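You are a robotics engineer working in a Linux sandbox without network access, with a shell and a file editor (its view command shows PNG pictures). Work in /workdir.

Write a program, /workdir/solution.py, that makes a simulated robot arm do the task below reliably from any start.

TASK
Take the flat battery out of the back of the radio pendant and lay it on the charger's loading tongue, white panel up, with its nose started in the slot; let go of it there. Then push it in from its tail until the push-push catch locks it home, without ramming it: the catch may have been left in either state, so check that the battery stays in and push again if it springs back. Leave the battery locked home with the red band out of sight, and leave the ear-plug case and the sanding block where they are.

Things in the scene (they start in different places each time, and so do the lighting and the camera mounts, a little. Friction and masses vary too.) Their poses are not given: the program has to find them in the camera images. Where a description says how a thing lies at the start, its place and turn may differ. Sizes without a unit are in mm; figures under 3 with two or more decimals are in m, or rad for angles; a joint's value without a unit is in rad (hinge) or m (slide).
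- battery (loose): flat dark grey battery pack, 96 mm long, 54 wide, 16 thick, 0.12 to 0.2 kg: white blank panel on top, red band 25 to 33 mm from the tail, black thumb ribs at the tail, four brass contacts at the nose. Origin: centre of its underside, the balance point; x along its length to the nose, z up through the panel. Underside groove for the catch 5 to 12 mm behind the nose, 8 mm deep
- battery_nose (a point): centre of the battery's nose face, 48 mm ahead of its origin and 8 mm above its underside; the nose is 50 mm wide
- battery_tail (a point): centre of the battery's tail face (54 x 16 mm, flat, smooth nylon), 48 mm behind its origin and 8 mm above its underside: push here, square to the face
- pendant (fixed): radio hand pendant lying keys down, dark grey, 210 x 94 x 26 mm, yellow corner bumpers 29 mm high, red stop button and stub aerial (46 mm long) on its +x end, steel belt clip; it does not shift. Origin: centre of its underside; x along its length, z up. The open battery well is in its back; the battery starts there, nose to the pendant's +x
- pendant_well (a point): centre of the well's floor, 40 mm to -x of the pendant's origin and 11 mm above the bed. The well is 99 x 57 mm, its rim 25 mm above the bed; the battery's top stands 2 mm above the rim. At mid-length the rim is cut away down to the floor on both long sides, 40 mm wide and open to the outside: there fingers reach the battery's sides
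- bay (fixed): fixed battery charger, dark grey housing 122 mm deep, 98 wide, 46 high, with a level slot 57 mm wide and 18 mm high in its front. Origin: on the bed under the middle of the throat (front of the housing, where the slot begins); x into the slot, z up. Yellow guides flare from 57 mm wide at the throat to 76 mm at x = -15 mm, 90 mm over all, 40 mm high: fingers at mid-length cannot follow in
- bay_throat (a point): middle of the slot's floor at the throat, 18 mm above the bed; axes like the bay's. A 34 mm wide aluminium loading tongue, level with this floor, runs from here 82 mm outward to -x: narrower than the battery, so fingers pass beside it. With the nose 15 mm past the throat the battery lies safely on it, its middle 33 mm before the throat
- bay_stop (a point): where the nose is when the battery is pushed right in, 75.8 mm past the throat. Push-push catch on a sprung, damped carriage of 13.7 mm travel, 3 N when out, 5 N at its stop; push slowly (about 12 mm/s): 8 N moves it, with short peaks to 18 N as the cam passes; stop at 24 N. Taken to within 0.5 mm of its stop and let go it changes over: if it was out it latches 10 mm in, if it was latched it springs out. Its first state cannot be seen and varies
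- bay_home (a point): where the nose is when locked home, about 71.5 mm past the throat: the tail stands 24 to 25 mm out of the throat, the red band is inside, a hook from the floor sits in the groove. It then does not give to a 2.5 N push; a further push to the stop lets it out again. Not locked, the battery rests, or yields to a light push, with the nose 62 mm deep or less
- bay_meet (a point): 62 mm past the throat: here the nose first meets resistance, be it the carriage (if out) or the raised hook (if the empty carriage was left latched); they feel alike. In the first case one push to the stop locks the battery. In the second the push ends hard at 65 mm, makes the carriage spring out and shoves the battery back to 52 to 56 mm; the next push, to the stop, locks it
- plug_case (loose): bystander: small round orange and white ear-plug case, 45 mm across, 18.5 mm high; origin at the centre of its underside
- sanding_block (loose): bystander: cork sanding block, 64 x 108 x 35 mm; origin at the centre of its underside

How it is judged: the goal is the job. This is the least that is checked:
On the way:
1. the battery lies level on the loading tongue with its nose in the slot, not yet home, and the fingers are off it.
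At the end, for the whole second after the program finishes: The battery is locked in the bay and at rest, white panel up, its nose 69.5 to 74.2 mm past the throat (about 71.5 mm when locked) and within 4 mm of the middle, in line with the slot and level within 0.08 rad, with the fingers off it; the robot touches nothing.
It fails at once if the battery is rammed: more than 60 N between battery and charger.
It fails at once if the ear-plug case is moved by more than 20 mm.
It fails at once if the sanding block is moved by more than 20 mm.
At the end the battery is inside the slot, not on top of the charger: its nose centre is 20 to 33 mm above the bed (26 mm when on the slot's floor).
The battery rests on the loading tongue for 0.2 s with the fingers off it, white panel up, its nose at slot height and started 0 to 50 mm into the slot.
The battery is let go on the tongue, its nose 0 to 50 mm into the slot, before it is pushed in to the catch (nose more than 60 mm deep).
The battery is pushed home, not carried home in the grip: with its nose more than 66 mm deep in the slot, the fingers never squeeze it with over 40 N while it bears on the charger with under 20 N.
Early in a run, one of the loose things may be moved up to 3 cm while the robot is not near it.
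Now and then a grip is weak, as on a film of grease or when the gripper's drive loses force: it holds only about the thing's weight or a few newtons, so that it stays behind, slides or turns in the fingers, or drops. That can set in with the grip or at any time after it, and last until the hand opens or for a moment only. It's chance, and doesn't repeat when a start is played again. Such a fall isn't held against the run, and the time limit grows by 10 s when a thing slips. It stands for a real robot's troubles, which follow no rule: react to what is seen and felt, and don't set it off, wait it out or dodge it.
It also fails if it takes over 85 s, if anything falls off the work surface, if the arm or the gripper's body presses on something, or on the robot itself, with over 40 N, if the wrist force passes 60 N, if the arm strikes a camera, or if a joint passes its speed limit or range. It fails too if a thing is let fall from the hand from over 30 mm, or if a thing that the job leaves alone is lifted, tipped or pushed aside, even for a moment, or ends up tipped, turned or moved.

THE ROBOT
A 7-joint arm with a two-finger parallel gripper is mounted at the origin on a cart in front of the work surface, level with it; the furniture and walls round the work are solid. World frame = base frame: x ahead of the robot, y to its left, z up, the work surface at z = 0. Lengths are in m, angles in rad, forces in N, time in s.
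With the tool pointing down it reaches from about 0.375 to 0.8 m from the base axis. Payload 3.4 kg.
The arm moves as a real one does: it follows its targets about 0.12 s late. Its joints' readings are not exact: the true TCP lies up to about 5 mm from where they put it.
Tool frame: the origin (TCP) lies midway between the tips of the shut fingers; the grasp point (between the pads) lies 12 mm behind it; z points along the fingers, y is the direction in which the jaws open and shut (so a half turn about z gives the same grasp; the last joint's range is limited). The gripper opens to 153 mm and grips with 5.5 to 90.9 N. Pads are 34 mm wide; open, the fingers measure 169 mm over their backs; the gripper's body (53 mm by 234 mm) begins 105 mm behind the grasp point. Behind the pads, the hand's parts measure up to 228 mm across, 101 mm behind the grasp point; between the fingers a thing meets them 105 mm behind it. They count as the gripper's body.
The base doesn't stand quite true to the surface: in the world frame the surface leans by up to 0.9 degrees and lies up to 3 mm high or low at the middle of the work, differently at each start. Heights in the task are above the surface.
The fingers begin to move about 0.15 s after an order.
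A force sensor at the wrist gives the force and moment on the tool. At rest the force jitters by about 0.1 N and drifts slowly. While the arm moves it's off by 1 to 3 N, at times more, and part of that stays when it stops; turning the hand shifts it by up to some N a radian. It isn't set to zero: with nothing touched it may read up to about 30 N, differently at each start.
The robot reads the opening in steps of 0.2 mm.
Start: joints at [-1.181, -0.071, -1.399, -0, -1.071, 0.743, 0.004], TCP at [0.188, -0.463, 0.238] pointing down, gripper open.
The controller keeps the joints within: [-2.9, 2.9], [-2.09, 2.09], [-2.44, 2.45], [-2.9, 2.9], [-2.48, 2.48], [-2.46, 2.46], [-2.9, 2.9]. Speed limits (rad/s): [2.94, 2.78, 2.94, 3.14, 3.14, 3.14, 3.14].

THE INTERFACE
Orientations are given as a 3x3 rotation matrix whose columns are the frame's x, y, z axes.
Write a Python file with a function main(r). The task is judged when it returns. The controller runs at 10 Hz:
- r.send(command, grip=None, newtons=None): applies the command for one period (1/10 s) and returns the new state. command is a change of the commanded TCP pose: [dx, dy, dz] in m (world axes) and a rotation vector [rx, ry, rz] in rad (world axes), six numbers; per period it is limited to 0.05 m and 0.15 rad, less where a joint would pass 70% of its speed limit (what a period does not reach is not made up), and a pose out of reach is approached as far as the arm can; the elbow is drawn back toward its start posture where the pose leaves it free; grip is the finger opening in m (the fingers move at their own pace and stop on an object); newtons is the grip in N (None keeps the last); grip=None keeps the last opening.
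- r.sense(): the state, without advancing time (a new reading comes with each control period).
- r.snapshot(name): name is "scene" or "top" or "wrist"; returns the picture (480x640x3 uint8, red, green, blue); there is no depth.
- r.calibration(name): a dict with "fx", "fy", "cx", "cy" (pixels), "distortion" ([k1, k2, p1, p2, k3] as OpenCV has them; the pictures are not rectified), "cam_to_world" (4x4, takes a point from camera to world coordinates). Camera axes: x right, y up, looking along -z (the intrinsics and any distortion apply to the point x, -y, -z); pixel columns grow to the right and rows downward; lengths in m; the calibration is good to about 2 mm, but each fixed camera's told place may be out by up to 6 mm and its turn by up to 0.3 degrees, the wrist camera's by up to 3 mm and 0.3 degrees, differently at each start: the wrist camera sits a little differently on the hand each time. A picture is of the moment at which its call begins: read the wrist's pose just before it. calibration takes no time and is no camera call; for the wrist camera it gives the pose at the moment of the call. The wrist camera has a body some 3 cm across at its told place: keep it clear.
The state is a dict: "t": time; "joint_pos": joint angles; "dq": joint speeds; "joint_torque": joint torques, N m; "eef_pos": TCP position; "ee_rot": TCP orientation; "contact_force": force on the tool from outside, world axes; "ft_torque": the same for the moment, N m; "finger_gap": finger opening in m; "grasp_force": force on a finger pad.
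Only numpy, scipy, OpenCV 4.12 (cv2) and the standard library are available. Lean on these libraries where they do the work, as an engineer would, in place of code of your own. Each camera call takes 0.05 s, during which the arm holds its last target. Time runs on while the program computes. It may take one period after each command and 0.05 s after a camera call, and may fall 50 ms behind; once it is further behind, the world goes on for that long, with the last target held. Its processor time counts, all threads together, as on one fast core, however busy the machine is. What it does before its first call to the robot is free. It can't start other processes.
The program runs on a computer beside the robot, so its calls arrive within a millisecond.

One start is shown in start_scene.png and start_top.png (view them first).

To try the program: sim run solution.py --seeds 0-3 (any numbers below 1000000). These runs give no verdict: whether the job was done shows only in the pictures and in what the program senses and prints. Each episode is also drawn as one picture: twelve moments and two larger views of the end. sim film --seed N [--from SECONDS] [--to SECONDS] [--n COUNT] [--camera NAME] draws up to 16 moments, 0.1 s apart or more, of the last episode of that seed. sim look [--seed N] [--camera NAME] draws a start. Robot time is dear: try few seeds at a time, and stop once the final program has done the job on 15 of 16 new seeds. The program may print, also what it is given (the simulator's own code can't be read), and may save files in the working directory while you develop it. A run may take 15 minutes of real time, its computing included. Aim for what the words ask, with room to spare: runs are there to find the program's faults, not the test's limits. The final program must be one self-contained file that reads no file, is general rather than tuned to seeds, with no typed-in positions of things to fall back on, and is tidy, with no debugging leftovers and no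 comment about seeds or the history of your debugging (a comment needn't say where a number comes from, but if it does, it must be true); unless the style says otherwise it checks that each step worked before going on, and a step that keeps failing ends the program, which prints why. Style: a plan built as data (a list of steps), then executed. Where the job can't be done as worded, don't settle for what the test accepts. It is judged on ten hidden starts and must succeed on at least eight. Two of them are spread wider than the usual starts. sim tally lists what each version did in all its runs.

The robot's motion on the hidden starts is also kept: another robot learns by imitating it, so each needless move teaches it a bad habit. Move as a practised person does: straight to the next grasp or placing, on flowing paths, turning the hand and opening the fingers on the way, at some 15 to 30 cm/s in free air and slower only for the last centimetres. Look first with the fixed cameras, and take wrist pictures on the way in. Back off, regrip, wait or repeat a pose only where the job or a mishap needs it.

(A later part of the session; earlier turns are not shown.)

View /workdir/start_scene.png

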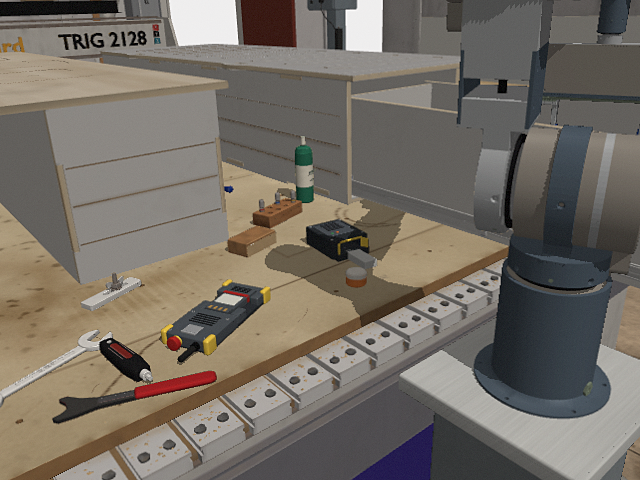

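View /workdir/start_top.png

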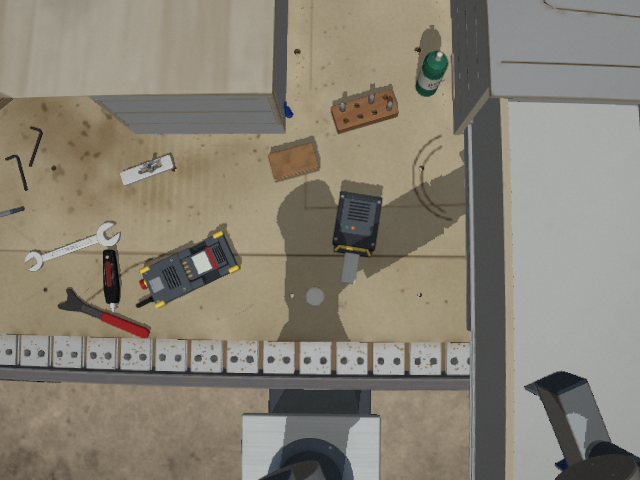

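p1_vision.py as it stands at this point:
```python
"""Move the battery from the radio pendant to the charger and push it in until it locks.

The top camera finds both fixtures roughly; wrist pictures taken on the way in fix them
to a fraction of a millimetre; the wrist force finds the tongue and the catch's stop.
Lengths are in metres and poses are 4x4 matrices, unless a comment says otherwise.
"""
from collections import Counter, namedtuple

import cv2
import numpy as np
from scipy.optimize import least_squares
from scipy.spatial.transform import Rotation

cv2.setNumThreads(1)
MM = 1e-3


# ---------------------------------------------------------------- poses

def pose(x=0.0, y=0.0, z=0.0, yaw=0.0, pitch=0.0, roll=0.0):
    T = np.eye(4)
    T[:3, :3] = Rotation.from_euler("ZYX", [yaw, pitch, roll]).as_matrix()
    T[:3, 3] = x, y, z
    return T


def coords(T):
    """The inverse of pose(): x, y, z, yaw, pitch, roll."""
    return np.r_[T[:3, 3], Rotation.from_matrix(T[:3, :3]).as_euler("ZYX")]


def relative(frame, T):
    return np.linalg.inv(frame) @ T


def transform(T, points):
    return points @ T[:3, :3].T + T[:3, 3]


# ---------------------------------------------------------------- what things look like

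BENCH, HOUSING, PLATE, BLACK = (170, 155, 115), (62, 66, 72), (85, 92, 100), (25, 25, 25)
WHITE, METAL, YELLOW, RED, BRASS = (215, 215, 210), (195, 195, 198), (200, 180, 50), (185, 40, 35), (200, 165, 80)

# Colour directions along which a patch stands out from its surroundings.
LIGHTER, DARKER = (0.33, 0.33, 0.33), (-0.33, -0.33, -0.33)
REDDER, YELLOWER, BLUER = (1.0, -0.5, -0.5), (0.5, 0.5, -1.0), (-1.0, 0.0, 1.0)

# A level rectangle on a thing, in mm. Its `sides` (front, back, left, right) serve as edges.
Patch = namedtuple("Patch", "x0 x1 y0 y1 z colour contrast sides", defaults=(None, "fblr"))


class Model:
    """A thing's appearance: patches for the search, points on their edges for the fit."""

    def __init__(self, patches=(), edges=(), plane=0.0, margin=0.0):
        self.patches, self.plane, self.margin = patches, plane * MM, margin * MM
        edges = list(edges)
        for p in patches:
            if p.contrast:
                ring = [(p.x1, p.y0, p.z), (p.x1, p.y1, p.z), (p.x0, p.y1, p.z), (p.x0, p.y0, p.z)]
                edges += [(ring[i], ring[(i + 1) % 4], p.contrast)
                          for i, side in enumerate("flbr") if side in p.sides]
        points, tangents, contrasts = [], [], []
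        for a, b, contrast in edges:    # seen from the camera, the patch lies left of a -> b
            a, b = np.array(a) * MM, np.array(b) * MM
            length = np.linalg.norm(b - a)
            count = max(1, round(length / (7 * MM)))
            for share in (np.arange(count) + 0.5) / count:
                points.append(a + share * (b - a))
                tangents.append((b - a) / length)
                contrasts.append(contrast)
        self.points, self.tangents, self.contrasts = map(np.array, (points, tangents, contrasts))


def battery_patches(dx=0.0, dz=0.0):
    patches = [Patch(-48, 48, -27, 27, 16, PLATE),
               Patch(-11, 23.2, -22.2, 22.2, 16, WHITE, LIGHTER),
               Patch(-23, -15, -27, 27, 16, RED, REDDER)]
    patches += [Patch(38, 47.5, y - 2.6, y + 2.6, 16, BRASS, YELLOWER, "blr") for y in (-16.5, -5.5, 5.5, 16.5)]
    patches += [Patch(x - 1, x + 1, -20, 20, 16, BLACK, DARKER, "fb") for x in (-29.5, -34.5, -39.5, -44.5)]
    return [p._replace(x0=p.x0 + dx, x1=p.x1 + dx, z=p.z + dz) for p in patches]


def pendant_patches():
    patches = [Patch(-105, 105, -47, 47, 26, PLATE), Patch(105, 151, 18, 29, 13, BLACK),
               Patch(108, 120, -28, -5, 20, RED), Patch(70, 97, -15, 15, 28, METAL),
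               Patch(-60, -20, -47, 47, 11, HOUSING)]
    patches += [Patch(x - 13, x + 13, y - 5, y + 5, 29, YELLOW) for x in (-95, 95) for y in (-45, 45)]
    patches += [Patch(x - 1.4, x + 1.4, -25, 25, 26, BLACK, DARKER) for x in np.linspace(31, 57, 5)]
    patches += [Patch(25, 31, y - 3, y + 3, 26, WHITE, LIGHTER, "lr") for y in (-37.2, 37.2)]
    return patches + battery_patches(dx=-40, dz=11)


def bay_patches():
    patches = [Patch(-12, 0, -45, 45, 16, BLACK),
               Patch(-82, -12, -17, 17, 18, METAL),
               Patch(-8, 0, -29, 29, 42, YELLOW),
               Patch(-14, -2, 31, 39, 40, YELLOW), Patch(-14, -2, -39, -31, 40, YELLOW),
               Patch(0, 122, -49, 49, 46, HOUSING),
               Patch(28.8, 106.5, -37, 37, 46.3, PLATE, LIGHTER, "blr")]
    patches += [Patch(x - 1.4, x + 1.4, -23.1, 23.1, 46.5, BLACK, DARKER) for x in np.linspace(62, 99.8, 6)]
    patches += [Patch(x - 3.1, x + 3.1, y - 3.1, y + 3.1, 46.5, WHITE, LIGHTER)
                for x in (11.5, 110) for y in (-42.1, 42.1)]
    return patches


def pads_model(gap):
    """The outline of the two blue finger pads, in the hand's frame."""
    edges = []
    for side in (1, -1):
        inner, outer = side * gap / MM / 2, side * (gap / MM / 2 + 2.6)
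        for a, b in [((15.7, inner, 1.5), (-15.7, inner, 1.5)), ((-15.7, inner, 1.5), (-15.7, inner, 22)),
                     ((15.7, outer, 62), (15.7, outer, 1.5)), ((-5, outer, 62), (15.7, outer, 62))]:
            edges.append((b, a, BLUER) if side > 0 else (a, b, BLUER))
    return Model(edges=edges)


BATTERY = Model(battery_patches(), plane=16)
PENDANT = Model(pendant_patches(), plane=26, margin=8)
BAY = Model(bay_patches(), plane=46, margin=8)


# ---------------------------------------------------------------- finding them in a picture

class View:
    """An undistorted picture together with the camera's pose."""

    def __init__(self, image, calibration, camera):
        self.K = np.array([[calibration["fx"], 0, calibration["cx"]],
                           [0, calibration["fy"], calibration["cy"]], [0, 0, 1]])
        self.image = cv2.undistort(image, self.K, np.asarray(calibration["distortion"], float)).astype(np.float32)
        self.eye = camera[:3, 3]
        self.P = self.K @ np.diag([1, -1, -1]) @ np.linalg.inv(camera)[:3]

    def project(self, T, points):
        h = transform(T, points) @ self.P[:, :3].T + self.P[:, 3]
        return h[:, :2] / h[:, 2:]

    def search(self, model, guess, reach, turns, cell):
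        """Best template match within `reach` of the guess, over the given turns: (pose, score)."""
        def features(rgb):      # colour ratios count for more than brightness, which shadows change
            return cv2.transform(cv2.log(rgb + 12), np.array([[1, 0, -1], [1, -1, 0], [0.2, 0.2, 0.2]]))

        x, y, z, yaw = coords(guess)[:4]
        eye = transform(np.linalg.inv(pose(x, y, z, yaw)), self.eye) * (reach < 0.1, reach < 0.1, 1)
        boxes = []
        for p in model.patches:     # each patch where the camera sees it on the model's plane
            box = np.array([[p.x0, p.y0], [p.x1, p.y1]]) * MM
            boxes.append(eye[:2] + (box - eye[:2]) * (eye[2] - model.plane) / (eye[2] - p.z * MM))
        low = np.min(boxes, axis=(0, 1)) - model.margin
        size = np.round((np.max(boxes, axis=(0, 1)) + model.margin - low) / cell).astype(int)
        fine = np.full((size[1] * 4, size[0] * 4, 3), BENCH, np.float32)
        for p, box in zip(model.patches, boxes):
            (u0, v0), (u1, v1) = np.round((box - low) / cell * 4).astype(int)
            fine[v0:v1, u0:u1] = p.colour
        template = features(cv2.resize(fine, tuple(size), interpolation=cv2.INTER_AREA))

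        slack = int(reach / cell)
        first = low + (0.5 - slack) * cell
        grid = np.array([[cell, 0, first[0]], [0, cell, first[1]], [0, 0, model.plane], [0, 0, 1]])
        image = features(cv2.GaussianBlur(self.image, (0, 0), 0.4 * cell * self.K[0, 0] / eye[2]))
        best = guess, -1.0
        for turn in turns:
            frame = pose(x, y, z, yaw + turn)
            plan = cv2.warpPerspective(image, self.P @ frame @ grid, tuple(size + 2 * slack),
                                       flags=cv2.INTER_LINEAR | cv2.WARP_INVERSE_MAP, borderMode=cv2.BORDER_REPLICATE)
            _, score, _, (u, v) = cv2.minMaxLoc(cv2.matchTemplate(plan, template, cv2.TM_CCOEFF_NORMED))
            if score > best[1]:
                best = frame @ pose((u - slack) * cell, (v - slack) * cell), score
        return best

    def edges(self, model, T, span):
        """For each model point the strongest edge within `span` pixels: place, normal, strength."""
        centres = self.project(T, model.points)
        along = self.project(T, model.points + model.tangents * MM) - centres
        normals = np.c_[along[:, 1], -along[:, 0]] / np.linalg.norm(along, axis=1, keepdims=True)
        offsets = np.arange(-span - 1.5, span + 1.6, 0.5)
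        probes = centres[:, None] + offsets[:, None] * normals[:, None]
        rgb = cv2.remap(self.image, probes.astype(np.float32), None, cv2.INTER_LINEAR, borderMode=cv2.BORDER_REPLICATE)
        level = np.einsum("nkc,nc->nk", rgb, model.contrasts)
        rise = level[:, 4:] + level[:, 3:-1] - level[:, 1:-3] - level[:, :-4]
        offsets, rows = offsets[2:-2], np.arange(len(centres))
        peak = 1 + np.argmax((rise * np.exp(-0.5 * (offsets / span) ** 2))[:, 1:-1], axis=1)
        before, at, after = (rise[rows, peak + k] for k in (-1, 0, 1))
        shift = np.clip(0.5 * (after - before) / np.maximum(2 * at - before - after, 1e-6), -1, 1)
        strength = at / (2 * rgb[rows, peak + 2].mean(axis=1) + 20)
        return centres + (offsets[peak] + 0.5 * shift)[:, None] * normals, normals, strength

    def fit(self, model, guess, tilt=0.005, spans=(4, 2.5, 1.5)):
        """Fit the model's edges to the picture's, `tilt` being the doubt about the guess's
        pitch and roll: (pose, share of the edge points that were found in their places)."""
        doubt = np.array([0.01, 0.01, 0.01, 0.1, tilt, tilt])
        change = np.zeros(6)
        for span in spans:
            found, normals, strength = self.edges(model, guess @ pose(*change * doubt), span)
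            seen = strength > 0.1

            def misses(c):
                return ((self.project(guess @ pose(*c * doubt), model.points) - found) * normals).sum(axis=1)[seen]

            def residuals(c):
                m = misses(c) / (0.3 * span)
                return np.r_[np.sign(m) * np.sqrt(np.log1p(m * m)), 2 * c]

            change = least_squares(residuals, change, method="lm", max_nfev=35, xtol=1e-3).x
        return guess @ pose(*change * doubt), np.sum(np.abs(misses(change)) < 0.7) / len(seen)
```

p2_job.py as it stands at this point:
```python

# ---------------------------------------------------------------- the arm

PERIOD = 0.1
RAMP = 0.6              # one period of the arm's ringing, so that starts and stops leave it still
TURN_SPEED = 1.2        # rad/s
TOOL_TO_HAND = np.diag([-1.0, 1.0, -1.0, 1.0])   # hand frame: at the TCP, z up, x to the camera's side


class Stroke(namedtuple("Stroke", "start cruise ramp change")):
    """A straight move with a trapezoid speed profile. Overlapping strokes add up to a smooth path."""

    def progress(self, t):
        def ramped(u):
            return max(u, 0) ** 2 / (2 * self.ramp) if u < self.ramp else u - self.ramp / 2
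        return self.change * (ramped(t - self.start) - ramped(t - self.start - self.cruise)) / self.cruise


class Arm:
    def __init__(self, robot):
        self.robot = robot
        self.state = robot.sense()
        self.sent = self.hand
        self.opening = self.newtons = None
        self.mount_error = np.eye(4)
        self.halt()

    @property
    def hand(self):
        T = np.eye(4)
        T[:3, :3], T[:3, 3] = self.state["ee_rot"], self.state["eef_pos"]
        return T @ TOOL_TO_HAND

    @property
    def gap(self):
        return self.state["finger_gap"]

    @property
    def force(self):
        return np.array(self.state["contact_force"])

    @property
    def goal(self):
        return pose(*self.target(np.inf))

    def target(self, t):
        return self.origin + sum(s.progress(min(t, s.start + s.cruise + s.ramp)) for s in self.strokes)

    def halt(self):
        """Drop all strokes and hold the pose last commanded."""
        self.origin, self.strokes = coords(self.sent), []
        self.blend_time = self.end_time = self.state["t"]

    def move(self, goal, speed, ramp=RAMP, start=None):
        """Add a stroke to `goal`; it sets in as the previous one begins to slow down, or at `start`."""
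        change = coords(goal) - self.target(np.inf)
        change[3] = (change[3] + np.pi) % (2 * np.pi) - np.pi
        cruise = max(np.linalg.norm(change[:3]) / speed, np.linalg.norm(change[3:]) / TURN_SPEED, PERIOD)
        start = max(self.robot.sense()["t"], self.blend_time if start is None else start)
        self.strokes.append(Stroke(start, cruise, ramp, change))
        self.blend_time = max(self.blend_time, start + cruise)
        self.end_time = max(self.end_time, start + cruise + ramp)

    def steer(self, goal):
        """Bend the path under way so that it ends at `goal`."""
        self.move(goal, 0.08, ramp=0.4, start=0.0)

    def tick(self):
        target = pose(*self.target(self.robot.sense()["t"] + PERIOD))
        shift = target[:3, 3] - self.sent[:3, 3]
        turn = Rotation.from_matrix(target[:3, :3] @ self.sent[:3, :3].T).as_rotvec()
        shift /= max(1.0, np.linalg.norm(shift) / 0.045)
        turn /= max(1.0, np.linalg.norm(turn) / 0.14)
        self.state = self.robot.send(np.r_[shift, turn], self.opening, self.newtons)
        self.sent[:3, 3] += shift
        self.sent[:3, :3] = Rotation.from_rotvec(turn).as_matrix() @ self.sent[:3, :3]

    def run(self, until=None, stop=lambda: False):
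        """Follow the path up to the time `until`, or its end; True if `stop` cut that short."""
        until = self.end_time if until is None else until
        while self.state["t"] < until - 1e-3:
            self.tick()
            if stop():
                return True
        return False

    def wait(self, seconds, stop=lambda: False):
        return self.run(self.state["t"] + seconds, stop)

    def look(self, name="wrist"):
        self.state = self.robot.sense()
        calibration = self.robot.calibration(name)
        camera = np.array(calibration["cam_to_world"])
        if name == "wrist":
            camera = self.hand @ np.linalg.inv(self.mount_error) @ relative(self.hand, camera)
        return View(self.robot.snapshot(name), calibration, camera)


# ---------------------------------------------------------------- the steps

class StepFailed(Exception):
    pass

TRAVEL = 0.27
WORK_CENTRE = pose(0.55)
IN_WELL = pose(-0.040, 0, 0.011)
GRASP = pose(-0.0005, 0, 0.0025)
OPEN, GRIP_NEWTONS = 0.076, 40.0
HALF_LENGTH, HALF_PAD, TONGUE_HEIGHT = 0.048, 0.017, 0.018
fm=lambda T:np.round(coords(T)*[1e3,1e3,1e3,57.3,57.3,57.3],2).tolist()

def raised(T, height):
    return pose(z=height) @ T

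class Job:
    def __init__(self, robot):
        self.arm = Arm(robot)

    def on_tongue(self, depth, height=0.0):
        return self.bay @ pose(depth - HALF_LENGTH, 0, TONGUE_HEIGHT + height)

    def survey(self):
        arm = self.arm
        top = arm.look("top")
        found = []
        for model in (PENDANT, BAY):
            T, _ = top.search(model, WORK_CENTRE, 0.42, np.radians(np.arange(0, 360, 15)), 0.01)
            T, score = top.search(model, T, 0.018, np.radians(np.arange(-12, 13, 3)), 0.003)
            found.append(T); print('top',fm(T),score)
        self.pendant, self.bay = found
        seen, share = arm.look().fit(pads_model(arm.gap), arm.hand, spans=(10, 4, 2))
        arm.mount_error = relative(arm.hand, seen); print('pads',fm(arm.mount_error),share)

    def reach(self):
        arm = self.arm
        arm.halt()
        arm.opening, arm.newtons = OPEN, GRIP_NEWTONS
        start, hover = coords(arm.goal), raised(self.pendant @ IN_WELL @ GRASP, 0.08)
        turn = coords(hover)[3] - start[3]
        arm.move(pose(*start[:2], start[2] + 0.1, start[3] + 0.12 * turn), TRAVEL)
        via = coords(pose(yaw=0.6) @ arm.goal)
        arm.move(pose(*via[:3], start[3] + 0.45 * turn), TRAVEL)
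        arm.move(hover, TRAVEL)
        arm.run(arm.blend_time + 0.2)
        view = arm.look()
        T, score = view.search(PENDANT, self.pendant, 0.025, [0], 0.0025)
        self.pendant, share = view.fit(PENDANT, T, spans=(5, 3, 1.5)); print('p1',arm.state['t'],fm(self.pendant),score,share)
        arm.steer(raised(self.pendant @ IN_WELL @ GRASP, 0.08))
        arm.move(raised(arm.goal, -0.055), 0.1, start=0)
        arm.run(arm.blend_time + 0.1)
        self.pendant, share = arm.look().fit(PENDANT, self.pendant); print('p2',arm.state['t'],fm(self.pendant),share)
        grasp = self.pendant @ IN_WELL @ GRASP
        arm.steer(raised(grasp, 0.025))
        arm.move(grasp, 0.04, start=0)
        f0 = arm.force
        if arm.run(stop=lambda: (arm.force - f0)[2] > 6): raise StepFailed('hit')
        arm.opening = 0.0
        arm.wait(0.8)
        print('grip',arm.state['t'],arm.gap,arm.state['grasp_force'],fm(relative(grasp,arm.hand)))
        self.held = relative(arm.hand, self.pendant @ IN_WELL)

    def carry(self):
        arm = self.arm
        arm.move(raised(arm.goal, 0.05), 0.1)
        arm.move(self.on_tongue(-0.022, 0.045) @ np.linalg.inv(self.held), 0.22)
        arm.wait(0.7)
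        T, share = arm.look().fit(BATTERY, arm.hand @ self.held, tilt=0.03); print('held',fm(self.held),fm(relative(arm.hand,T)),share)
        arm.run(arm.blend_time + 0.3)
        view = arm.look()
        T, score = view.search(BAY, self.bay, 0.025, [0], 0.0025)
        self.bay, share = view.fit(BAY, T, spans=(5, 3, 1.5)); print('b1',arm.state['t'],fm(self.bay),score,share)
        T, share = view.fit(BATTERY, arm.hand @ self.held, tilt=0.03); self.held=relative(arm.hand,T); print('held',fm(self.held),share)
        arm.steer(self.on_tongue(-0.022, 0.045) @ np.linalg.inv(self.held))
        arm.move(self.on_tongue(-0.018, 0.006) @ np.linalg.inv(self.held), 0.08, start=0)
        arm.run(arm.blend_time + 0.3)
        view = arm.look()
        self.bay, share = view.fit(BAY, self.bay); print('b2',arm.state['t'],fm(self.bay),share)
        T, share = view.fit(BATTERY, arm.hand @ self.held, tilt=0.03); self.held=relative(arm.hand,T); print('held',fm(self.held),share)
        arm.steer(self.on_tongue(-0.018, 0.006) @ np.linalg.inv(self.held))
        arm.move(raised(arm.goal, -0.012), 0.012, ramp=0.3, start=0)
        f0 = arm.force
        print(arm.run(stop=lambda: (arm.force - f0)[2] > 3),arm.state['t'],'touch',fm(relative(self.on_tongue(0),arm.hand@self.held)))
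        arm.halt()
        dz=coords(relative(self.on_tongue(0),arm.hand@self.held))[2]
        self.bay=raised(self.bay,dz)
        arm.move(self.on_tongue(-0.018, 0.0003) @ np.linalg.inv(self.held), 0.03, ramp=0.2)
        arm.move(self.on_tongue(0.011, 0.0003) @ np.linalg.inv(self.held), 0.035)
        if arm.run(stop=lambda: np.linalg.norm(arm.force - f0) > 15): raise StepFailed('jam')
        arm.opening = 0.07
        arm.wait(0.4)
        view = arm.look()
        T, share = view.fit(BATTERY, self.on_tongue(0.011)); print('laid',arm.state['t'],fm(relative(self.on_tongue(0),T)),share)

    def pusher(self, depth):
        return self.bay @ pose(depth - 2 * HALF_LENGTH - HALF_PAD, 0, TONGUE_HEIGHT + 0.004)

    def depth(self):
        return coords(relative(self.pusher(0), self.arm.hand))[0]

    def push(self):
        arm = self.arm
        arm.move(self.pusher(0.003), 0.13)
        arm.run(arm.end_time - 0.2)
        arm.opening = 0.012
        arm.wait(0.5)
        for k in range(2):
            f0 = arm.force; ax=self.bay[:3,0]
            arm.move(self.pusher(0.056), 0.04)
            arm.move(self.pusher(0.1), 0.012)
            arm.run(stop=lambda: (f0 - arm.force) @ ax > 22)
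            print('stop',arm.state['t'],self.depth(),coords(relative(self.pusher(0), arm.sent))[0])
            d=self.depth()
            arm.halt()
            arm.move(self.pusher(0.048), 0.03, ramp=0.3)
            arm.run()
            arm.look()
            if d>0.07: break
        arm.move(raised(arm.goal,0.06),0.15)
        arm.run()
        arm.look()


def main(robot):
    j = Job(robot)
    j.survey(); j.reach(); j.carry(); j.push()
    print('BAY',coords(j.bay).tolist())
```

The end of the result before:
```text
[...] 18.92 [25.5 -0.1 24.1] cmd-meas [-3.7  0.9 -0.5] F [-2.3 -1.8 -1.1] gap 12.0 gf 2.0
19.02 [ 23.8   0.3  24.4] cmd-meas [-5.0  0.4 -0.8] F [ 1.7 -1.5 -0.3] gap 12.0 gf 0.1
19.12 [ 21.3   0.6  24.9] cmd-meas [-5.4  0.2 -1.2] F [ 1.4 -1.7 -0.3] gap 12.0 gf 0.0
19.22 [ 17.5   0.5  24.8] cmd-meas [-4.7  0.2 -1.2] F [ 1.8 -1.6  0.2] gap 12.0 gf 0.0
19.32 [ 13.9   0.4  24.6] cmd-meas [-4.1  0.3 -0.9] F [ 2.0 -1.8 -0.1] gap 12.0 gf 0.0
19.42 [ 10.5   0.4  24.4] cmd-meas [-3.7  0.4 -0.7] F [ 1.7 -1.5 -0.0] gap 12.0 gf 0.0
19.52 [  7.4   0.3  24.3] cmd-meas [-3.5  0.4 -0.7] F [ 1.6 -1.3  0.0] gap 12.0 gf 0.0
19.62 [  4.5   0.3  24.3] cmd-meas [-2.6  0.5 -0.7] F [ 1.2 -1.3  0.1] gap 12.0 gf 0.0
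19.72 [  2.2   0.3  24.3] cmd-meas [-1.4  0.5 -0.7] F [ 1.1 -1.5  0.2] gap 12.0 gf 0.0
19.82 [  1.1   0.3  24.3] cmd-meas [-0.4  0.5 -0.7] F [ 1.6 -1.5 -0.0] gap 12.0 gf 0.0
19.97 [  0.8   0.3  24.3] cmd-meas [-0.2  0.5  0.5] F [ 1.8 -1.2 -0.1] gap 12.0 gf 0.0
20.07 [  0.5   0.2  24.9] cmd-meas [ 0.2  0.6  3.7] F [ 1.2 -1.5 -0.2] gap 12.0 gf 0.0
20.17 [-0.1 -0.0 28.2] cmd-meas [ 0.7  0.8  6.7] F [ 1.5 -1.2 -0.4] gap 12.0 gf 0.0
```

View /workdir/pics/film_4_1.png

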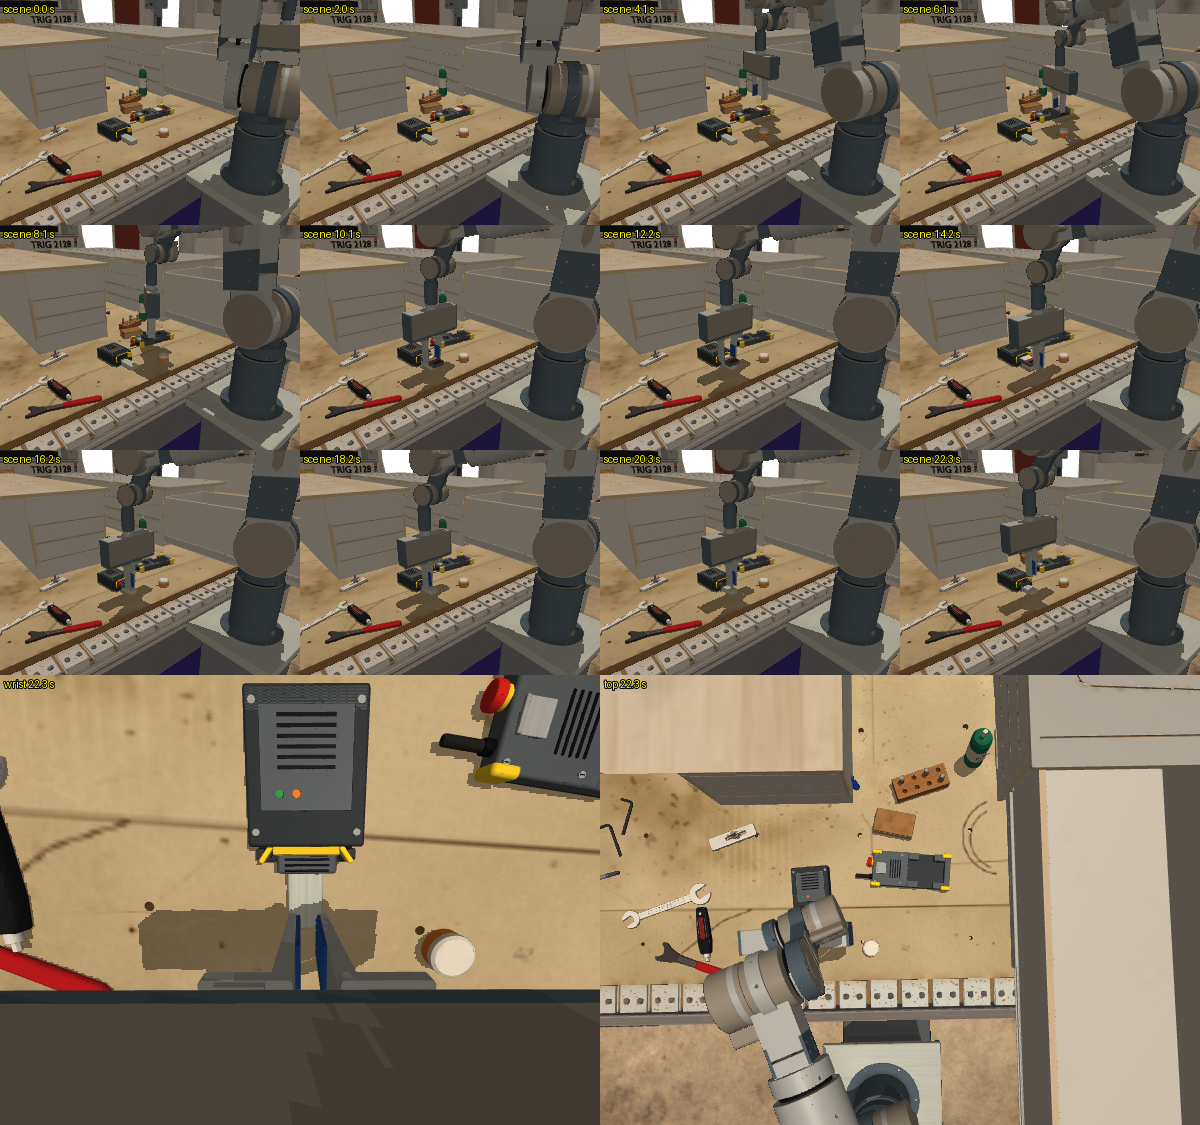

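```bash
cd /workdir; python3 - <<'E'
s=open('p1_vision.py').read()
s=s.replace('''def transform(T, points):''','''def raised(T, height):
    return pose(z=height) @ T


def levelled(T, within=np.inf):
    """The pose without its pitch and roll, each dropped only if smaller than `within`."""
    c = coords(T)
    return pose(*c[:4], *np.where(np.abs(c[4:]) < within, 0.0, c[4:]))


def transform(T, points):''')
s=s.replace('''BAY = Model(bay_patches(), plane=46, margin=8)
''','''BAY = Model(bay_patches(), plane=46, margin=8)
# What stays in sight however deep the battery is in the slot: the last two ribs and the tail's edge.
TAIL = Model(battery_patches()[-2:], edges=[((-48, 15, 15), (-48, -15, 15), DARKER)] * 4)
''')
a=s.index('    def fit(self')
s=s[:a]+'''    def ranked(self, model, poses, span):
        """The poses, the one whose edges stand out best in the picture first."""
        return sorted(poses, key=lambda T: -np.clip(self.edges(model, T, span)[2], 0, 0.4).sum())

    def fit(self, model, guess, pitch=0.005, roll=0.005, spans=(4, 2.5, 1.5)):
        """Fit the model's edges to the picture's; `pitch` and `roll` say how far those are in doubt.
        Returns the pose and the share of the edge points that were found in their places."""
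        doubt = np.array([0.01, 0.01, 0.01, 0.1, pitch, roll])
        change = np.zeros(6)
        for span in spans:
            found, normals, strength = self.edges(model, guess @ pose(*change * doubt), span)
            seen = strength > 0.1

            def misses(c):
                return ((self.project(guess @ pose(*c * doubt), model.points) - found) * normals).sum(axis=1)[seen]

            def residuals(c):
                m = misses(c) / (0.3 * span)
                return np.r_[np.sign(m) * np.sqrt(np.log1p(m * m)), 2 * c]

            change = least_squares(residuals, change, method="lm", max_nfev=35, xtol=1e-3).x
        in_picture = np.all((found > 0) & (found < self.image.shape[1::-1]), axis=1)
        return guess @ pose(*change * doubt), np.sum(np.abs(misses(change)) < 0.7) / max(in_picture.sum(), 30)

    def best_fit(self, model, guesses, **doubts):
        """fit() from the most promising of many guesses."""
        fits = [self.fit(model, T, **doubts) for T in self.ranked(model, guesses, span=3)[:5]]
        return max(fits, key=lambda fit: fit[1])

    def red_share(self, T, points):
        """The share of the points that look red."""
        rgb = cv2.remap(self.image, self.project(T, points)[None].astype(np.float32), None, cv2.INTER_LINEAR)[0]
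        return np.mean(rgb[:, 0] > 2 * rgb[:, 1] + 15)

'''
s=s.replace("from collections import Counter, namedtuple\n","from collections import Counter, namedtuple\nfrom itertools import product\n")
s=s.replace("""        eye = transform(np.linalg.inv(pose(x, y, z, yaw)), self.eye) * (reach < 0.1, reach < 0.1, 1)
""","""        eye = transform(np.linalg.inv(pose(x, y, z, yaw)), self.eye)
        if reach > 0.1:             # the bearing from the camera is unknown: draw it from straight above
            eye[:2] = 0
""")
open('p1_vision.py','w').write(s)

s=open('p2_job.py').read()
s=s[:s.index('# ---------------------------------------------------------------- the steps')]
s=s.replace('''    def halt(self):
        """Drop all strokes and hold the pose last commanded."""
        self.origin, self.strokes = coords(self.sent), []
        self.blend_time = self.end_time = self.state["t"]
''','''    def halt(self, rewind=0.0):
        """Drop all strokes and hold the target of `rewind` seconds ago."""
        self.origin, self.strokes = self.target(self.state["t"] - rewind), []
        self.blend_time = self.end_time = self.state["t"]

    def brake(self, ramp=0.3):
        """Drop all strokes and slow down smoothly."""
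        now = self.state["t"]
        change = (self.target(now) - self.target(now - PERIOD)) / PERIOD * ramp
        self.halt()
        self.origin, self.strokes = self.origin - change / 2, [Stroke(now - ramp, ramp, ramp, change)]
        self.end_time = now + ramp
''')
s=s.replace('''        self.mount_error = np.eye(4)
        self.halt()
''','''        self.mount_error = np.eye(4)
        self.origin, self.strokes = coords(self.hand), []
        self.halt()
''')
s+='''# ---------------------------------------------------------------- the steps

HALF_LENGTH, WIDTH, HALF_PAD = 0.048, 0.054, 0.017      # of the battery, and of a finger
IN_WELL = pose(-0.040, 0, 0.011)                        # the battery in the pendant's frame
TONGUE_HEIGHT, GUIDES_FRONT, GUIDES_TOP = 0.018, -0.015, 0.040
HOME = (0.069, 0.0745)          # "depth" is always how far the nose is past the throat
MEET_DEPTH = 0.062

WORK_CENTRE, WORK_REACH = pose(0.55), 0.42              # the area searched in the top picture
FULL_CIRCLE, SMALL_TURNS = np.radians(np.arange(0, 360, 15)), np.radians(np.arange(-12, 13, 3))
GOOD_FIT = 0.5

TRAVEL_SPEED, CARRY_SPEED, PUSH_SPEED = 0.27, 0.22, 0.012
OPEN, PUSH_GAP, GRIP_NEWTONS = 0.074, 0.012, 35.0
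GRASP = pose(z=0.002)           # the hand in the battery's frame: at the balance point, tips just clear
CARRY_HEIGHT = 0.045            # of the battery's underside above the tongue: clears the charger's top
DIP = np.radians(1.2)           # carried a little nose down, so that the nose finds the tongue first
LANDING_DEPTH, LAY_DEPTH, LEAST_DEPTH = -0.018, 0.012, 0.004
STOP_NEWTONS, CAM_NEWTONS = 24.0, 18.0


class StepFailed(Exception):
    pass


def require(condition, complaint):
    if not condition:
        raise StepFailed(complaint)


class Job:
    def __init__(self, robot):
        self.arm = Arm(robot)
        self.pendant = self.bay = None
        self.battery = None     # where the battery lies; None once it has been gripped or lost
        self.held = None        # the battery in the hand's frame
        self.unloaded = None    # the force reading with nothing touched

    # ---- geometry and states

    def on_tongue(self, depth, height=0.0, dip=0.0):
        """The battery's pose with its nose `depth` past the throat and `height` above the tongue."""
        return self.bay @ pose(depth, 0, TONGUE_HEIGHT + height, pitch=dip) @ pose(-HALF_LENGTH)

    def holding_at(self, depth, height=0.0):
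        """The hand's pose that holds the battery there."""
        return self.on_tongue(depth, height, DIP) @ np.linalg.inv(self.held)

    def pushing_at(self, depth):
        """The hand's pose with the fingers' edges on the tail of a battery at `depth`."""
        return self.on_tongue(depth) @ pose(-HALF_LENGTH - HALF_PAD, 0, 0.005)

    def pushed_depth(self):
        return relative(self.pushing_at(0), self.arm.hand)[0, 3]

    def depth(self):
        return relative(self.on_tongue(0), self.battery)[0, 3]

    def battery_known(self):
        return self.battery is not None

    def battery_in_well(self):
        off = coords(relative(self.pendant @ IN_WELL, self.battery))
        return np.all(np.abs(off) < (0.004, 0.004, 0.005, 0.06, 0.06, 0.06))

    def battery_on_tongue(self):
        if self.battery is None:
            return False
        off = coords(relative(self.on_tongue(0), self.battery))
        return off[0] > -0.012 and np.all(np.abs(off[1:]) < (0.006, 0.005, 0.12, 0.08, 0.08))

    def battery_started(self):
        return self.battery_on_tongue() and self.depth() >= LEAST_DEPTH

    def dropped(self):
        return self.arm.gap < WIDTH - 0.005

    def carry_on(self, until):
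        require(not self.arm.run(until, stop=self.dropped), "the battery slipped out of the fingers")

    # ---- wrist pictures

    @staticmethod
    def sight_fixture(view, model, guess, name, rough):
        if rough:
            guess, _ = view.search(model, guess, 0.025, [0], 0.0025)
        T, share = view.fit(model, guess, spans=(5, 3, 1.5))
        require(share > GOOD_FIT, f"the wrist camera does not make out the {name}")
        return levelled(T)

    def sight_battery(self, rough):
        view = self.arm.look()
        if self.battery_in_well():      # the fingers must find the cut-outs, so go by the pendant
            self.pendant = self.sight_fixture(view, PENDANT, self.pendant, "pendant", rough)
            self.battery = self.pendant @ IN_WELL
        else:
            T, share = view.fit(BATTERY, self.battery, pitch=0.1, roll=0.1, spans=(5, 3, 2, 1.5))
            require(share > GOOD_FIT, "the wrist camera does not make out the battery")
            self.battery = levelled(T, within=0.05)

    def sight_held(self, view):
        """Measure how the battery sits in the fingers: it may have slid or turned between the pads."""
        hand = self.arm.hand
        T, share = view.fit(BATTERY, hand @ self.held, pitch=0.1)
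        if share < 0.7:
            slips = product(np.arange(-9, 10, 3) * MM, np.arange(-6, 7, 4) * MM, np.radians(np.arange(-48, 49, 4)))
            guesses = [hand @ pose(x, 0, z, pitch=turn) @ pose(z=-0.008) for x, z, turn in slips]
            T, share = view.best_fit(BATTERY, guesses, pitch=0.1)
        require(share > GOOD_FIT, "the battery is not seen in the fingers")
        x, _, z, _, pitch, _ = coords(relative(hand, T))
        self.held = levelled(pose(x, 0, z, pitch=pitch), within=0.03)

    def sight_depth(self, view, shallowest, deepest):
        """Measure the battery's depth from its tail."""
        places = [self.on_tongue(d) for d in np.arange(shallowest, deepest, 0.5 * MM)]
        self.battery = view.ranked(TAIL, places, span=0.5)[0]

    # ---- the steps themselves

    def survey(self):
        top = self.arm.look("top")
        found = []
        for name, model in (("pendant", PENDANT), ("charger", BAY)):
            T, _ = top.search(model, WORK_CENTRE, WORK_REACH, FULL_CIRCLE, 0.01)
            T, score = top.search(model, T, 0.018, SMALL_TURNS, 0.003)
            require(score > 0.4, f"the top camera does not find the {name}")
            found.append(T)
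        self.pendant, self.bay = found
        self.battery = self.pendant @ IN_WELL

    def calibrate_wrist(self):
        """The pads' places in the hand are known, so their picture shows the camera's mounting error."""
        arm = self.arm
        seen, share = arm.look().fit(pads_model(arm.gap), arm.hand, spans=(10, 4, 2))
        require(share > GOOD_FIT, "the wrist camera does not make out the finger pads")
        arm.mount_error = relative(arm.hand, seen)

    def set_out(self):
        """The hand starts low in an open drawer: rise over its side and swing round to the bench."""
        arm = self.arm
        arm.opening, arm.newtons = OPEN, GRIP_NEWTONS
        yaw = coords(arm.goal)[3]
        turn = coords(self.battery)[3] - yaw
        turn -= 2 * np.pi * np.round((turn - np.pi / 2) / (2 * np.pi))
        above = raised(arm.goal, 0.1)
        arm.move(pose(*above[:3, 3], yaw + 0.12 * turn), TRAVEL_SPEED)
        arm.move(pose(*(pose(yaw=0.6) @ above)[:3, 3], yaw + 0.45 * turn), TRAVEL_SPEED)

    def find_battery(self):
        """After a mishap: free the hand, rise, and look for the battery near where it was lost."""
        arm = self.arm
        x, y, z, yaw = coords(arm.hand)[:4]
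        if self.held is not None and not self.dropped():
            unloaded = arm.force
            arm.move(pose(x, y, -0.005) @ pose(0, 0, 0, *coords(arm.goal)[3:]), 0.02, ramp=0.3)
            arm.run(stop=lambda: self.dropped() or (arm.force - unloaded)[2] > 3)
            arm.halt(rewind=0.15)
            arm.opening = OPEN
            arm.wait(0.4)
        self.held, arm.opening = None, OPEN
        arm.move(pose(x, y, np.clip(z + 0.04, 0.12, 0.22), yaw), 0.15)
        arm.run()
        view = arm.look()
        T, _ = view.search(BATTERY, pose(x, y, 0.015), 0.16, FULL_CIRCLE, 0.004)
        T, _ = view.search(BATTERY, T, 0.01, SMALL_TURNS, 0.002)
        face = (T @ pose(z=BATTERY.plane))[:3, 3]
        ray = (view.eye - face) / (view.eye - face)[2]
        tilts = np.radians(np.arange(-30, 31, 10))
        guesses = [pose(*face + ray * rise, coords(T)[3], pitch, roll) @ pose(z=-BATTERY.plane)
                   for rise, pitch, roll in product(np.arange(-0.015, 0.04, 0.01), tilts, tilts)]
        T, share = view.best_fit(BATTERY, guesses, pitch=0.1, roll=0.1, spans=(4, 3, 2, 1.5))
        require(share > GOOD_FIT, "no battery is seen lying white panel up")
        self.battery = levelled(T, within=0.06)

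    def reach(self):
        """Come down round the battery, steering by two wrist pictures taken on the way."""
        arm = self.arm

        def above(height):
            return self.battery @ GRASP @ pose(z=height)

        arm.move(above(0.08), TRAVEL_SPEED)
        arm.run(arm.blend_time + 0.2)
        self.sight_battery(rough=True)
        arm.steer(above(0.08))
        arm.move(above(0.025), 0.1, start=0.0)
        arm.run(arm.blend_time + 0.1)
        self.sight_battery(rough=False)
        arm.steer(above(0.025))
        self.unloaded = arm.force
        arm.move(above(0.0), 0.04, start=0.0)
        if arm.run(stop=lambda: np.linalg.norm(arm.force - self.unloaded) > 6):
            arm.halt(rewind=0.2)
            require(relative(self.battery, arm.hand)[2, 3] < 0.007, "the fingers came down on something")

    def grip(self):
        arm = self.arm
        if arm.opening < WIDTH:
            arm.opening = OPEN
            arm.wait(0.6, stop=lambda: arm.gap > WIDTH + 0.008)
        arm.opening = 0.0
        firm = arm.wait(0.8, stop=lambda: arm.state["grasp_force"] > 0.8 * GRIP_NEWTONS and arm.gap < WIDTH + 0.003)
        require(not self.dropped(), "the fingers closed on nothing")
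        require(firm, "the grip is weak or askew")
        x, _, z, _, pitch, _ = coords(relative(arm.hand, self.battery))
        self.held = pose(x, 0, z, pitch=pitch)

    def carry(self):
        """Lift the battery clear and bring it over the tongue, steering by wrist pictures on the way."""
        arm = self.arm
        self.battery = None
        clear = self.holding_at(LANDING_DEPTH, CARRY_HEIGHT)[2, 3] - arm.goal[2, 3]
        arm.move(raised(arm.goal, max(clear, 0.03)), 0.1)
        lifted = arm.blend_time + 0.2
        arm.move(self.holding_at(LANDING_DEPTH - 0.004, CARRY_HEIGHT), CARRY_SPEED)
        self.carry_on(lifted)
        self.sight_held(arm.look())
        arm.steer(self.holding_at(LANDING_DEPTH - 0.004, CARRY_HEIGHT))
        self.carry_on(arm.blend_time + 0.3)
        view = arm.look()
        self.bay = self.sight_fixture(view, BAY, self.bay, "charger", rough=True)
        self.sight_held(view)
        arm.steer(self.holding_at(LANDING_DEPTH, CARRY_HEIGHT))
        arm.move(self.holding_at(LANDING_DEPTH, 0.005), 0.08, start=0.0)
        self.carry_on(arm.blend_time + 0.2)
        view = arm.look()
        self.bay = self.sight_fixture(view, BAY, self.bay, "charger", rough=False)
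        self.sight_held(view)
        arm.steer(self.holding_at(LANDING_DEPTH, 0.005))

    def touch_down(self):
        arm = self.arm
        self.unloaded = arm.force
        arm.move(raised(arm.goal, -0.016), 0.007, ramp=0.3)
        touched = arm.run(stop=lambda: self.dropped() or (arm.force - self.unloaded)[2] > 2.5)
        arm.halt(rewind=0.12)
        require(not self.dropped(), "the battery slipped out of the fingers")
        require(touched, "the battery does not meet the tongue")

    def slide_in(self):
        """Slide the nose into the slot, as far as the fingers can follow, resting lightly on the tongue."""
        arm = self.arm
        finger_edge = np.array([[HALF_PAD, 0, 0], [HALF_PAD, 0, GUIDES_TOP - TONGUE_HEIGHT]])
        front = transform(relative(self.bay, self.holding_at(0)), finger_edge)[:, 0].max()
        goal = self.holding_at(min(LAY_DEPTH, GUIDES_FRONT - 0.003 - front))
        goal[2, 3] = arm.goal[2, 3]
        self.battery = None
        arm.move(goal, 0.04, ramp=0.4)
        while arm.state["t"] < arm.end_time:
            arm.tick()
            load = arm.force - self.unloaded
            arm.origin[2] += 0.02 * MM * (load[2] - 2.0)
            require(not self.dropped(), "the battery slipped out of the fingers")
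            if np.linalg.norm(load[:2]) > 15:
                arm.halt(rewind=0.3)
                break

    def let_go(self):
        arm = self.arm
        arm.opening = OPEN
        require(arm.wait(1.0, stop=lambda: arm.gap > WIDTH + 0.008), "the fingers do not open")
        guess, self.held = arm.hand @ self.held, None
        guesses = [levelled(guess) @ pose(x, 0, z) for x, z in product(np.arange(-30, 5, 2) * MM, (0, -3 * MM))]
        T, share = arm.look().best_fit(BATTERY, guesses, pitch=0.05, roll=0.05)
        require(share > GOOD_FIT, "the battery is not seen on the tongue")
        self.battery = T
        require(self.battery_started(), "the battery does not lie level with its nose in the slot")

    def get_behind(self):
        """Draw the open fingers back past the tail and bring them together there."""
        arm = self.arm
        behind = self.pushing_at(self.depth() - 0.008)
        if arm.goal[2, 3] > behind[2, 3] + 0.02:
            arm.move(raised(behind, 0.03), 0.15)
        arm.move(behind, 0.14)
        arm.run(stop=lambda: self.pushed_depth() < self.depth() - 0.001)
        arm.opening = PUSH_GAP
        arm.run()
        require(arm.wait(1.0, stop=lambda: arm.gap < 0.03), "the fingers do not close behind the tail")

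    def push(self):
        """Slide the battery up to the catch, press slowly to the hard stop, and ease off."""
        arm = self.arm
        resistance = [0.0]

        def at_stop():      # looks one period ahead, as the arm follows its targets late
            resistance.append((self.unloaded - arm.force) @ self.bay[:3, 0])
            return resistance[-1] > CAM_NEWTONS + 1.5 and 2 * resistance[-1] - resistance[-2] > STOP_NEWTONS - 1

        self.unloaded = arm.force
        arm.move(self.pushing_at(MEET_DEPTH - 0.005), 0.04, ramp=0.4)
        arm.move(self.pushing_at(HOME[1] + 0.025), PUSH_SPEED, ramp=0.4)
        stopped = arm.run(stop=at_stop)
        reached = self.pushed_depth()
        arm.halt()
        arm.move(self.pushing_at(reached - 0.017), 0.035, ramp=0.3)
        arm.run()
        require(stopped, "the push meets no stop")
        require(reached > MEET_DEPTH - 0.003, f"the battery jams {reached / MM:.0f} mm into the slot")

    def check_locked(self):
        """With the fingers off it, only a locked battery stays home."""
        view = self.arm.look()
        self.sight_depth(view, 0.035, 0.080)
        require(HOME[0] < self.depth() < HOME[1], f"the battery sprang back to {self.depth() / MM:.0f} mm")
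        exposed = np.array([(x, y, 34) for x in range(-30, 0, 2) for y in range(-20, 21, 10)]) * MM
        require(view.red_share(self.bay, exposed) < 0.03, "the red band is still in sight")

    def withdraw(self):
        self.arm.move(self.arm.goal @ pose(-0.01, 0, 0.06), 0.15)
        self.arm.run()


# ---------------------------------------------------------------- the plan

# A step is passed over when `skip_if` holds. If it fails, the plan goes on from `retry_from`.
Step = namedtuple("Step", "name action skip_if retry_from", defaults=(None, None))

PLAN = [
    Step("survey", Job.survey),
    Step("calibrate wrist camera", Job.calibrate_wrist),
    Step("set out", Job.set_out),
    Step("find battery", Job.find_battery, Job.battery_known),
    Step("reach", Job.reach, Job.battery_started, "find battery"),
    Step("grip", Job.grip, Job.battery_started),
    Step("carry", Job.carry, Job.battery_on_tongue, "find battery"),
    Step("touch down", Job.touch_down, Job.battery_on_tongue, "find battery"),
    Step("slide in", Job.slide_in, Job.battery_started, "find battery"),
    Step("let go", Job.let_go, Job.battery_started, "find battery"),
    Step("get behind", Job.get_behind),
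    Step("push", Job.push),
    Step("check locked", Job.check_locked, None, "push"),
    Step("withdraw", Job.withdraw),
]
MAX_FAILURES = 4        # of any one step


def main(robot):
    job = Job(robot)
    names = [step.name for step in PLAN]
    failures = Counter()
    index = 0
    while index < len(PLAN):
        step = PLAN[index]
        try:
            if not (step.skip_if and step.skip_if(job)):
                step.action(job)
            index += 1
        except StepFailed as failure:
            job.arm.brake()
            failures[step.name] += 1
            if failures[step.name] == MAX_FAILURES:
                job.arm.run()
                print(f"Giving up: '{step.name}' failed {MAX_FAILURES} times: {failure}.")
                return
            print(f"{job.arm.state['t']:.1f} s, {step.name}: {failure}; trying again.")
            index = names.index(step.retry_from or step.name)
    print(f"The battery is locked home, its nose {job.depth() / MM:.1f} mm past the throat.")
'''
open('p2_job.py','w').write(s)

h=open('harness.py').read()
h+='''
_fm=lambda T:np.round(coords(T)*[1e3,1e3,1e3,57.3,57.3,57.3],1).tolist()
_notes=[]
def _wrap(st):
    def act(j):
        try: st.action(j)
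        finally:
            n=st.name; x=''
            if n=='calibrate wrist camera': x=_fm(j.arm.mount_error)[:3]
            if n=='survey': x=_fm(j.pendant)[:4],_fm(j.bay)[:4]
            if n in('reach','find battery') and j.battery is not None: x=_fm(j.battery)
            if n=='carry': x=_fm(j.held),_fm(j.bay)[:4]
            if n=='touch down': x=_fm(relative(j.holding_at(LANDING_DEPTH),j.arm.hand))[:3]
            if n=='let go' and j.battery is not None: x=_fm(relative(j.on_tongue(0),j.battery))
            if n=='push': x='reached %.1f'%(j.pushed_depth()*1e3+17)
            L=[s for c,g,s in j.arm.robot.log[act.k[0]:]]; act.k[0]=len(j.arm.robot.log)
            f=max([np.linalg.norm(s['contact_force']-L[0]['contact_force']) for s in L],default=0)
            if n not in('set out','withdraw','get behind','grip') or f>4: print('  %.1f %s'%(j.arm.state['t'],n),x,'F%.0f'%f,' '.join(_notes))
            _notes.clear()
    act.k=_k
    return st._replace(action=act)
_k=[0]
PLAN[:]=[_wrap(s) for s in PLAN]
_fit=View.fit
def _f(s,m,g,**k):
    T,q=_fit(s,m,g,**k); _notes.append({id(BATTERY):'bat',id(BAY):'bay',id(PENDANT):'pen'}.get(id(m),'pad')+'%.2f'%q+('/%.1f'%_fm(T)[4] if m is BATTERY else '')); return T,q
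View.fit=_f
'''
open('harness.py','w').write(h)
E
cat > mk.sh <<'E'
cat p1_vision.py p2_job.py > solution.py; cat solution.py harness.py $1 > dev.py
E
sh mk.sh; sim run dev.py --seeds 0-0;sim run dev.py --seeds 7-7; sim run dev.py --seeds 19-19
```

```text
seed 0: ran (21.64 s, 0.44 s of it while the program computed)
  peaks (forces smoothed over 0.04 s; joint_speed as a share of its limit): {'wrist_N': 25.29, 'joint_speed': 0.3}
  printed:
      0.0 survey ([627.0, 220.0, 0.0, 90.0], [594.3, -105.1, 0.0, -18.0]) F0 
      0.5 calibrate wrist camera [-1.8, -1.9, 1.0] F0 pad0.97
      6.4 reach [619.8, 182.1, 16.9, 90.2, 0.0, 0.0] F7 pen0.99 pen0.97
      9.9 carry ([-0.3, 0.0, -3.6, 0.0, 0.0, 0.0], [588.7, -102.4, 1.8, -17.2]) F6 bat0.87/1.2 bay1.00 bat0.84/2.3 bay1.04 bat0.83/2.3
      11.2 touch down [0.3, -0.3, -0.1] F7 
      12.4 slide in  F9 
      12.7 let go [12.1, -0.3, 0.7, 0.6, 2.1, 0.4] F0 bat0.74/2.1 bat0.74/2.1 bat0.74/2.1 bat0.74/2.1 bat0.42/-5.2
      19.1 push reached 76.7 F26 
      19.1 check locked  F0 
    The battery is locked home, its nose 70.5 mm past the throat.
    KEY 77485 T 20.3
seed 0 drawn, picture: /workdir/pics/film_5_0.png
1 run
seed 7: ran (21.72 s, 0.52 s of it while the program computed)
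  peaks (forces smoothed over 0.04 s; joint_speed as a share of its limit): {'wrist_N': 25.71, 'joint_speed': 0.21}
  printed:
      0.0 survey ([456.6, 154.7, 0.0, 96.0], [550.0, -310.0, 0.0, 9.0]) F0 
      0.6 calibrate wrist camera [-0.3, -0.5, 1.0] F0 pad0.92
      6.1 reach [456.6, 117.7, 16.3, 95.2, 0.0, 0.0] F4 pen0.99 pen0.98
      10.0 carry ([-0.9, 0.0, -5.5, 0.0, 0.0, 0.0], [550.4, -313.6, -1.5, 6.0]) F6 bat0.81/0.8 bay0.84 bat0.80/1.9 bay0.87 bat0.82/2.0
      11.4 touch down [0.2, -0.4, -0.8] F5 
      12.6 slide in  F5 
      12.9 let go [11.5, -0.2, -0.7, -0.1, 1.0, 0.6] F2 bat0.45/-6.2 bat0.75/1.1 bat0.75/1.0 bat0.76/1.0 bat0.75/1.1
      19.2 push reached 76.4 F26 
      19.2 check locked  F0 
    The battery is locked home, its nose 70.5 mm past the throat.
    KEY 89895 T 20.4
seed 7 drawn, picture: /workdir/pics/film_6_7.png
1 run
seed 19: ran (17.36 s, 2.56 s of it while the program computed)
  peaks (forces smoothed over 0.04 s; joint_speed as a share of its limit): {'wrist_N': 16.9, 'joint_speed': 0.37}
  printed:
      0.0 survey ([579.6, -315.9, 0.0, 102.0], [563.0, 226.0, 0.0, 0.0]) F0 
      0.8 calibrate wrist camera [-0.7, 0.3, 0.3] F0 pad0.92
      6.0 reach [583.5, -359.1, 10.5, 101.0, 0.0, 0.0] F3 pen0.58 pen0.58
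      7.1 carry ([0.6, 0.0, -2.7, 0.0, 0.0, 0.0], [563.0, 226.0, 0.0, 0.0]) F3 bat0.29/1.7 bat0.25/9.3 bat0.29/-4.5 bat0.16/40.8 bat0.25/9.6 bat0.25/10.1
    7.1 s, carry: the battery is not seen in the fingers; trying again.
      11.4 find battery  F23 bat0.13/32.8 bat0.08/-11.5 bat0.09/23.4 bat0.07/-12.6 bat0.07/-11.5
    11.4 s, find battery: no battery is seen lying white panel up; trying again.
      12.8 find battery  F1 bat0.10/29.7 bat0.06/0.6 bat0.07/0.8 bat0.08/0.6 bat0.10/-6.3
    12.8 s, find battery: no battery is seen lying white panel up; trying again.
      14.1 find battery  F1 bat0.09/-7.4 bat0.06/1.7 bat0.08/1.4 bat0.07/0.9 bat0.07/-11.1
    14.1 s, find battery: no battery is seen lying white panel up; trying again.
      15.5 find battery  F1 bat0.08/-0.5 bat0.07/0.0 bat0.10/-9.0 bat0.07/-1.3 bat0.07/0.3
    Giving up: 'find battery' failed 4 times: no battery is seen lying white panel up.
    KEY 70555 T 16.0
seed 19 drawn, picture: /workdir/pics/film_7_19.png
1 run
```

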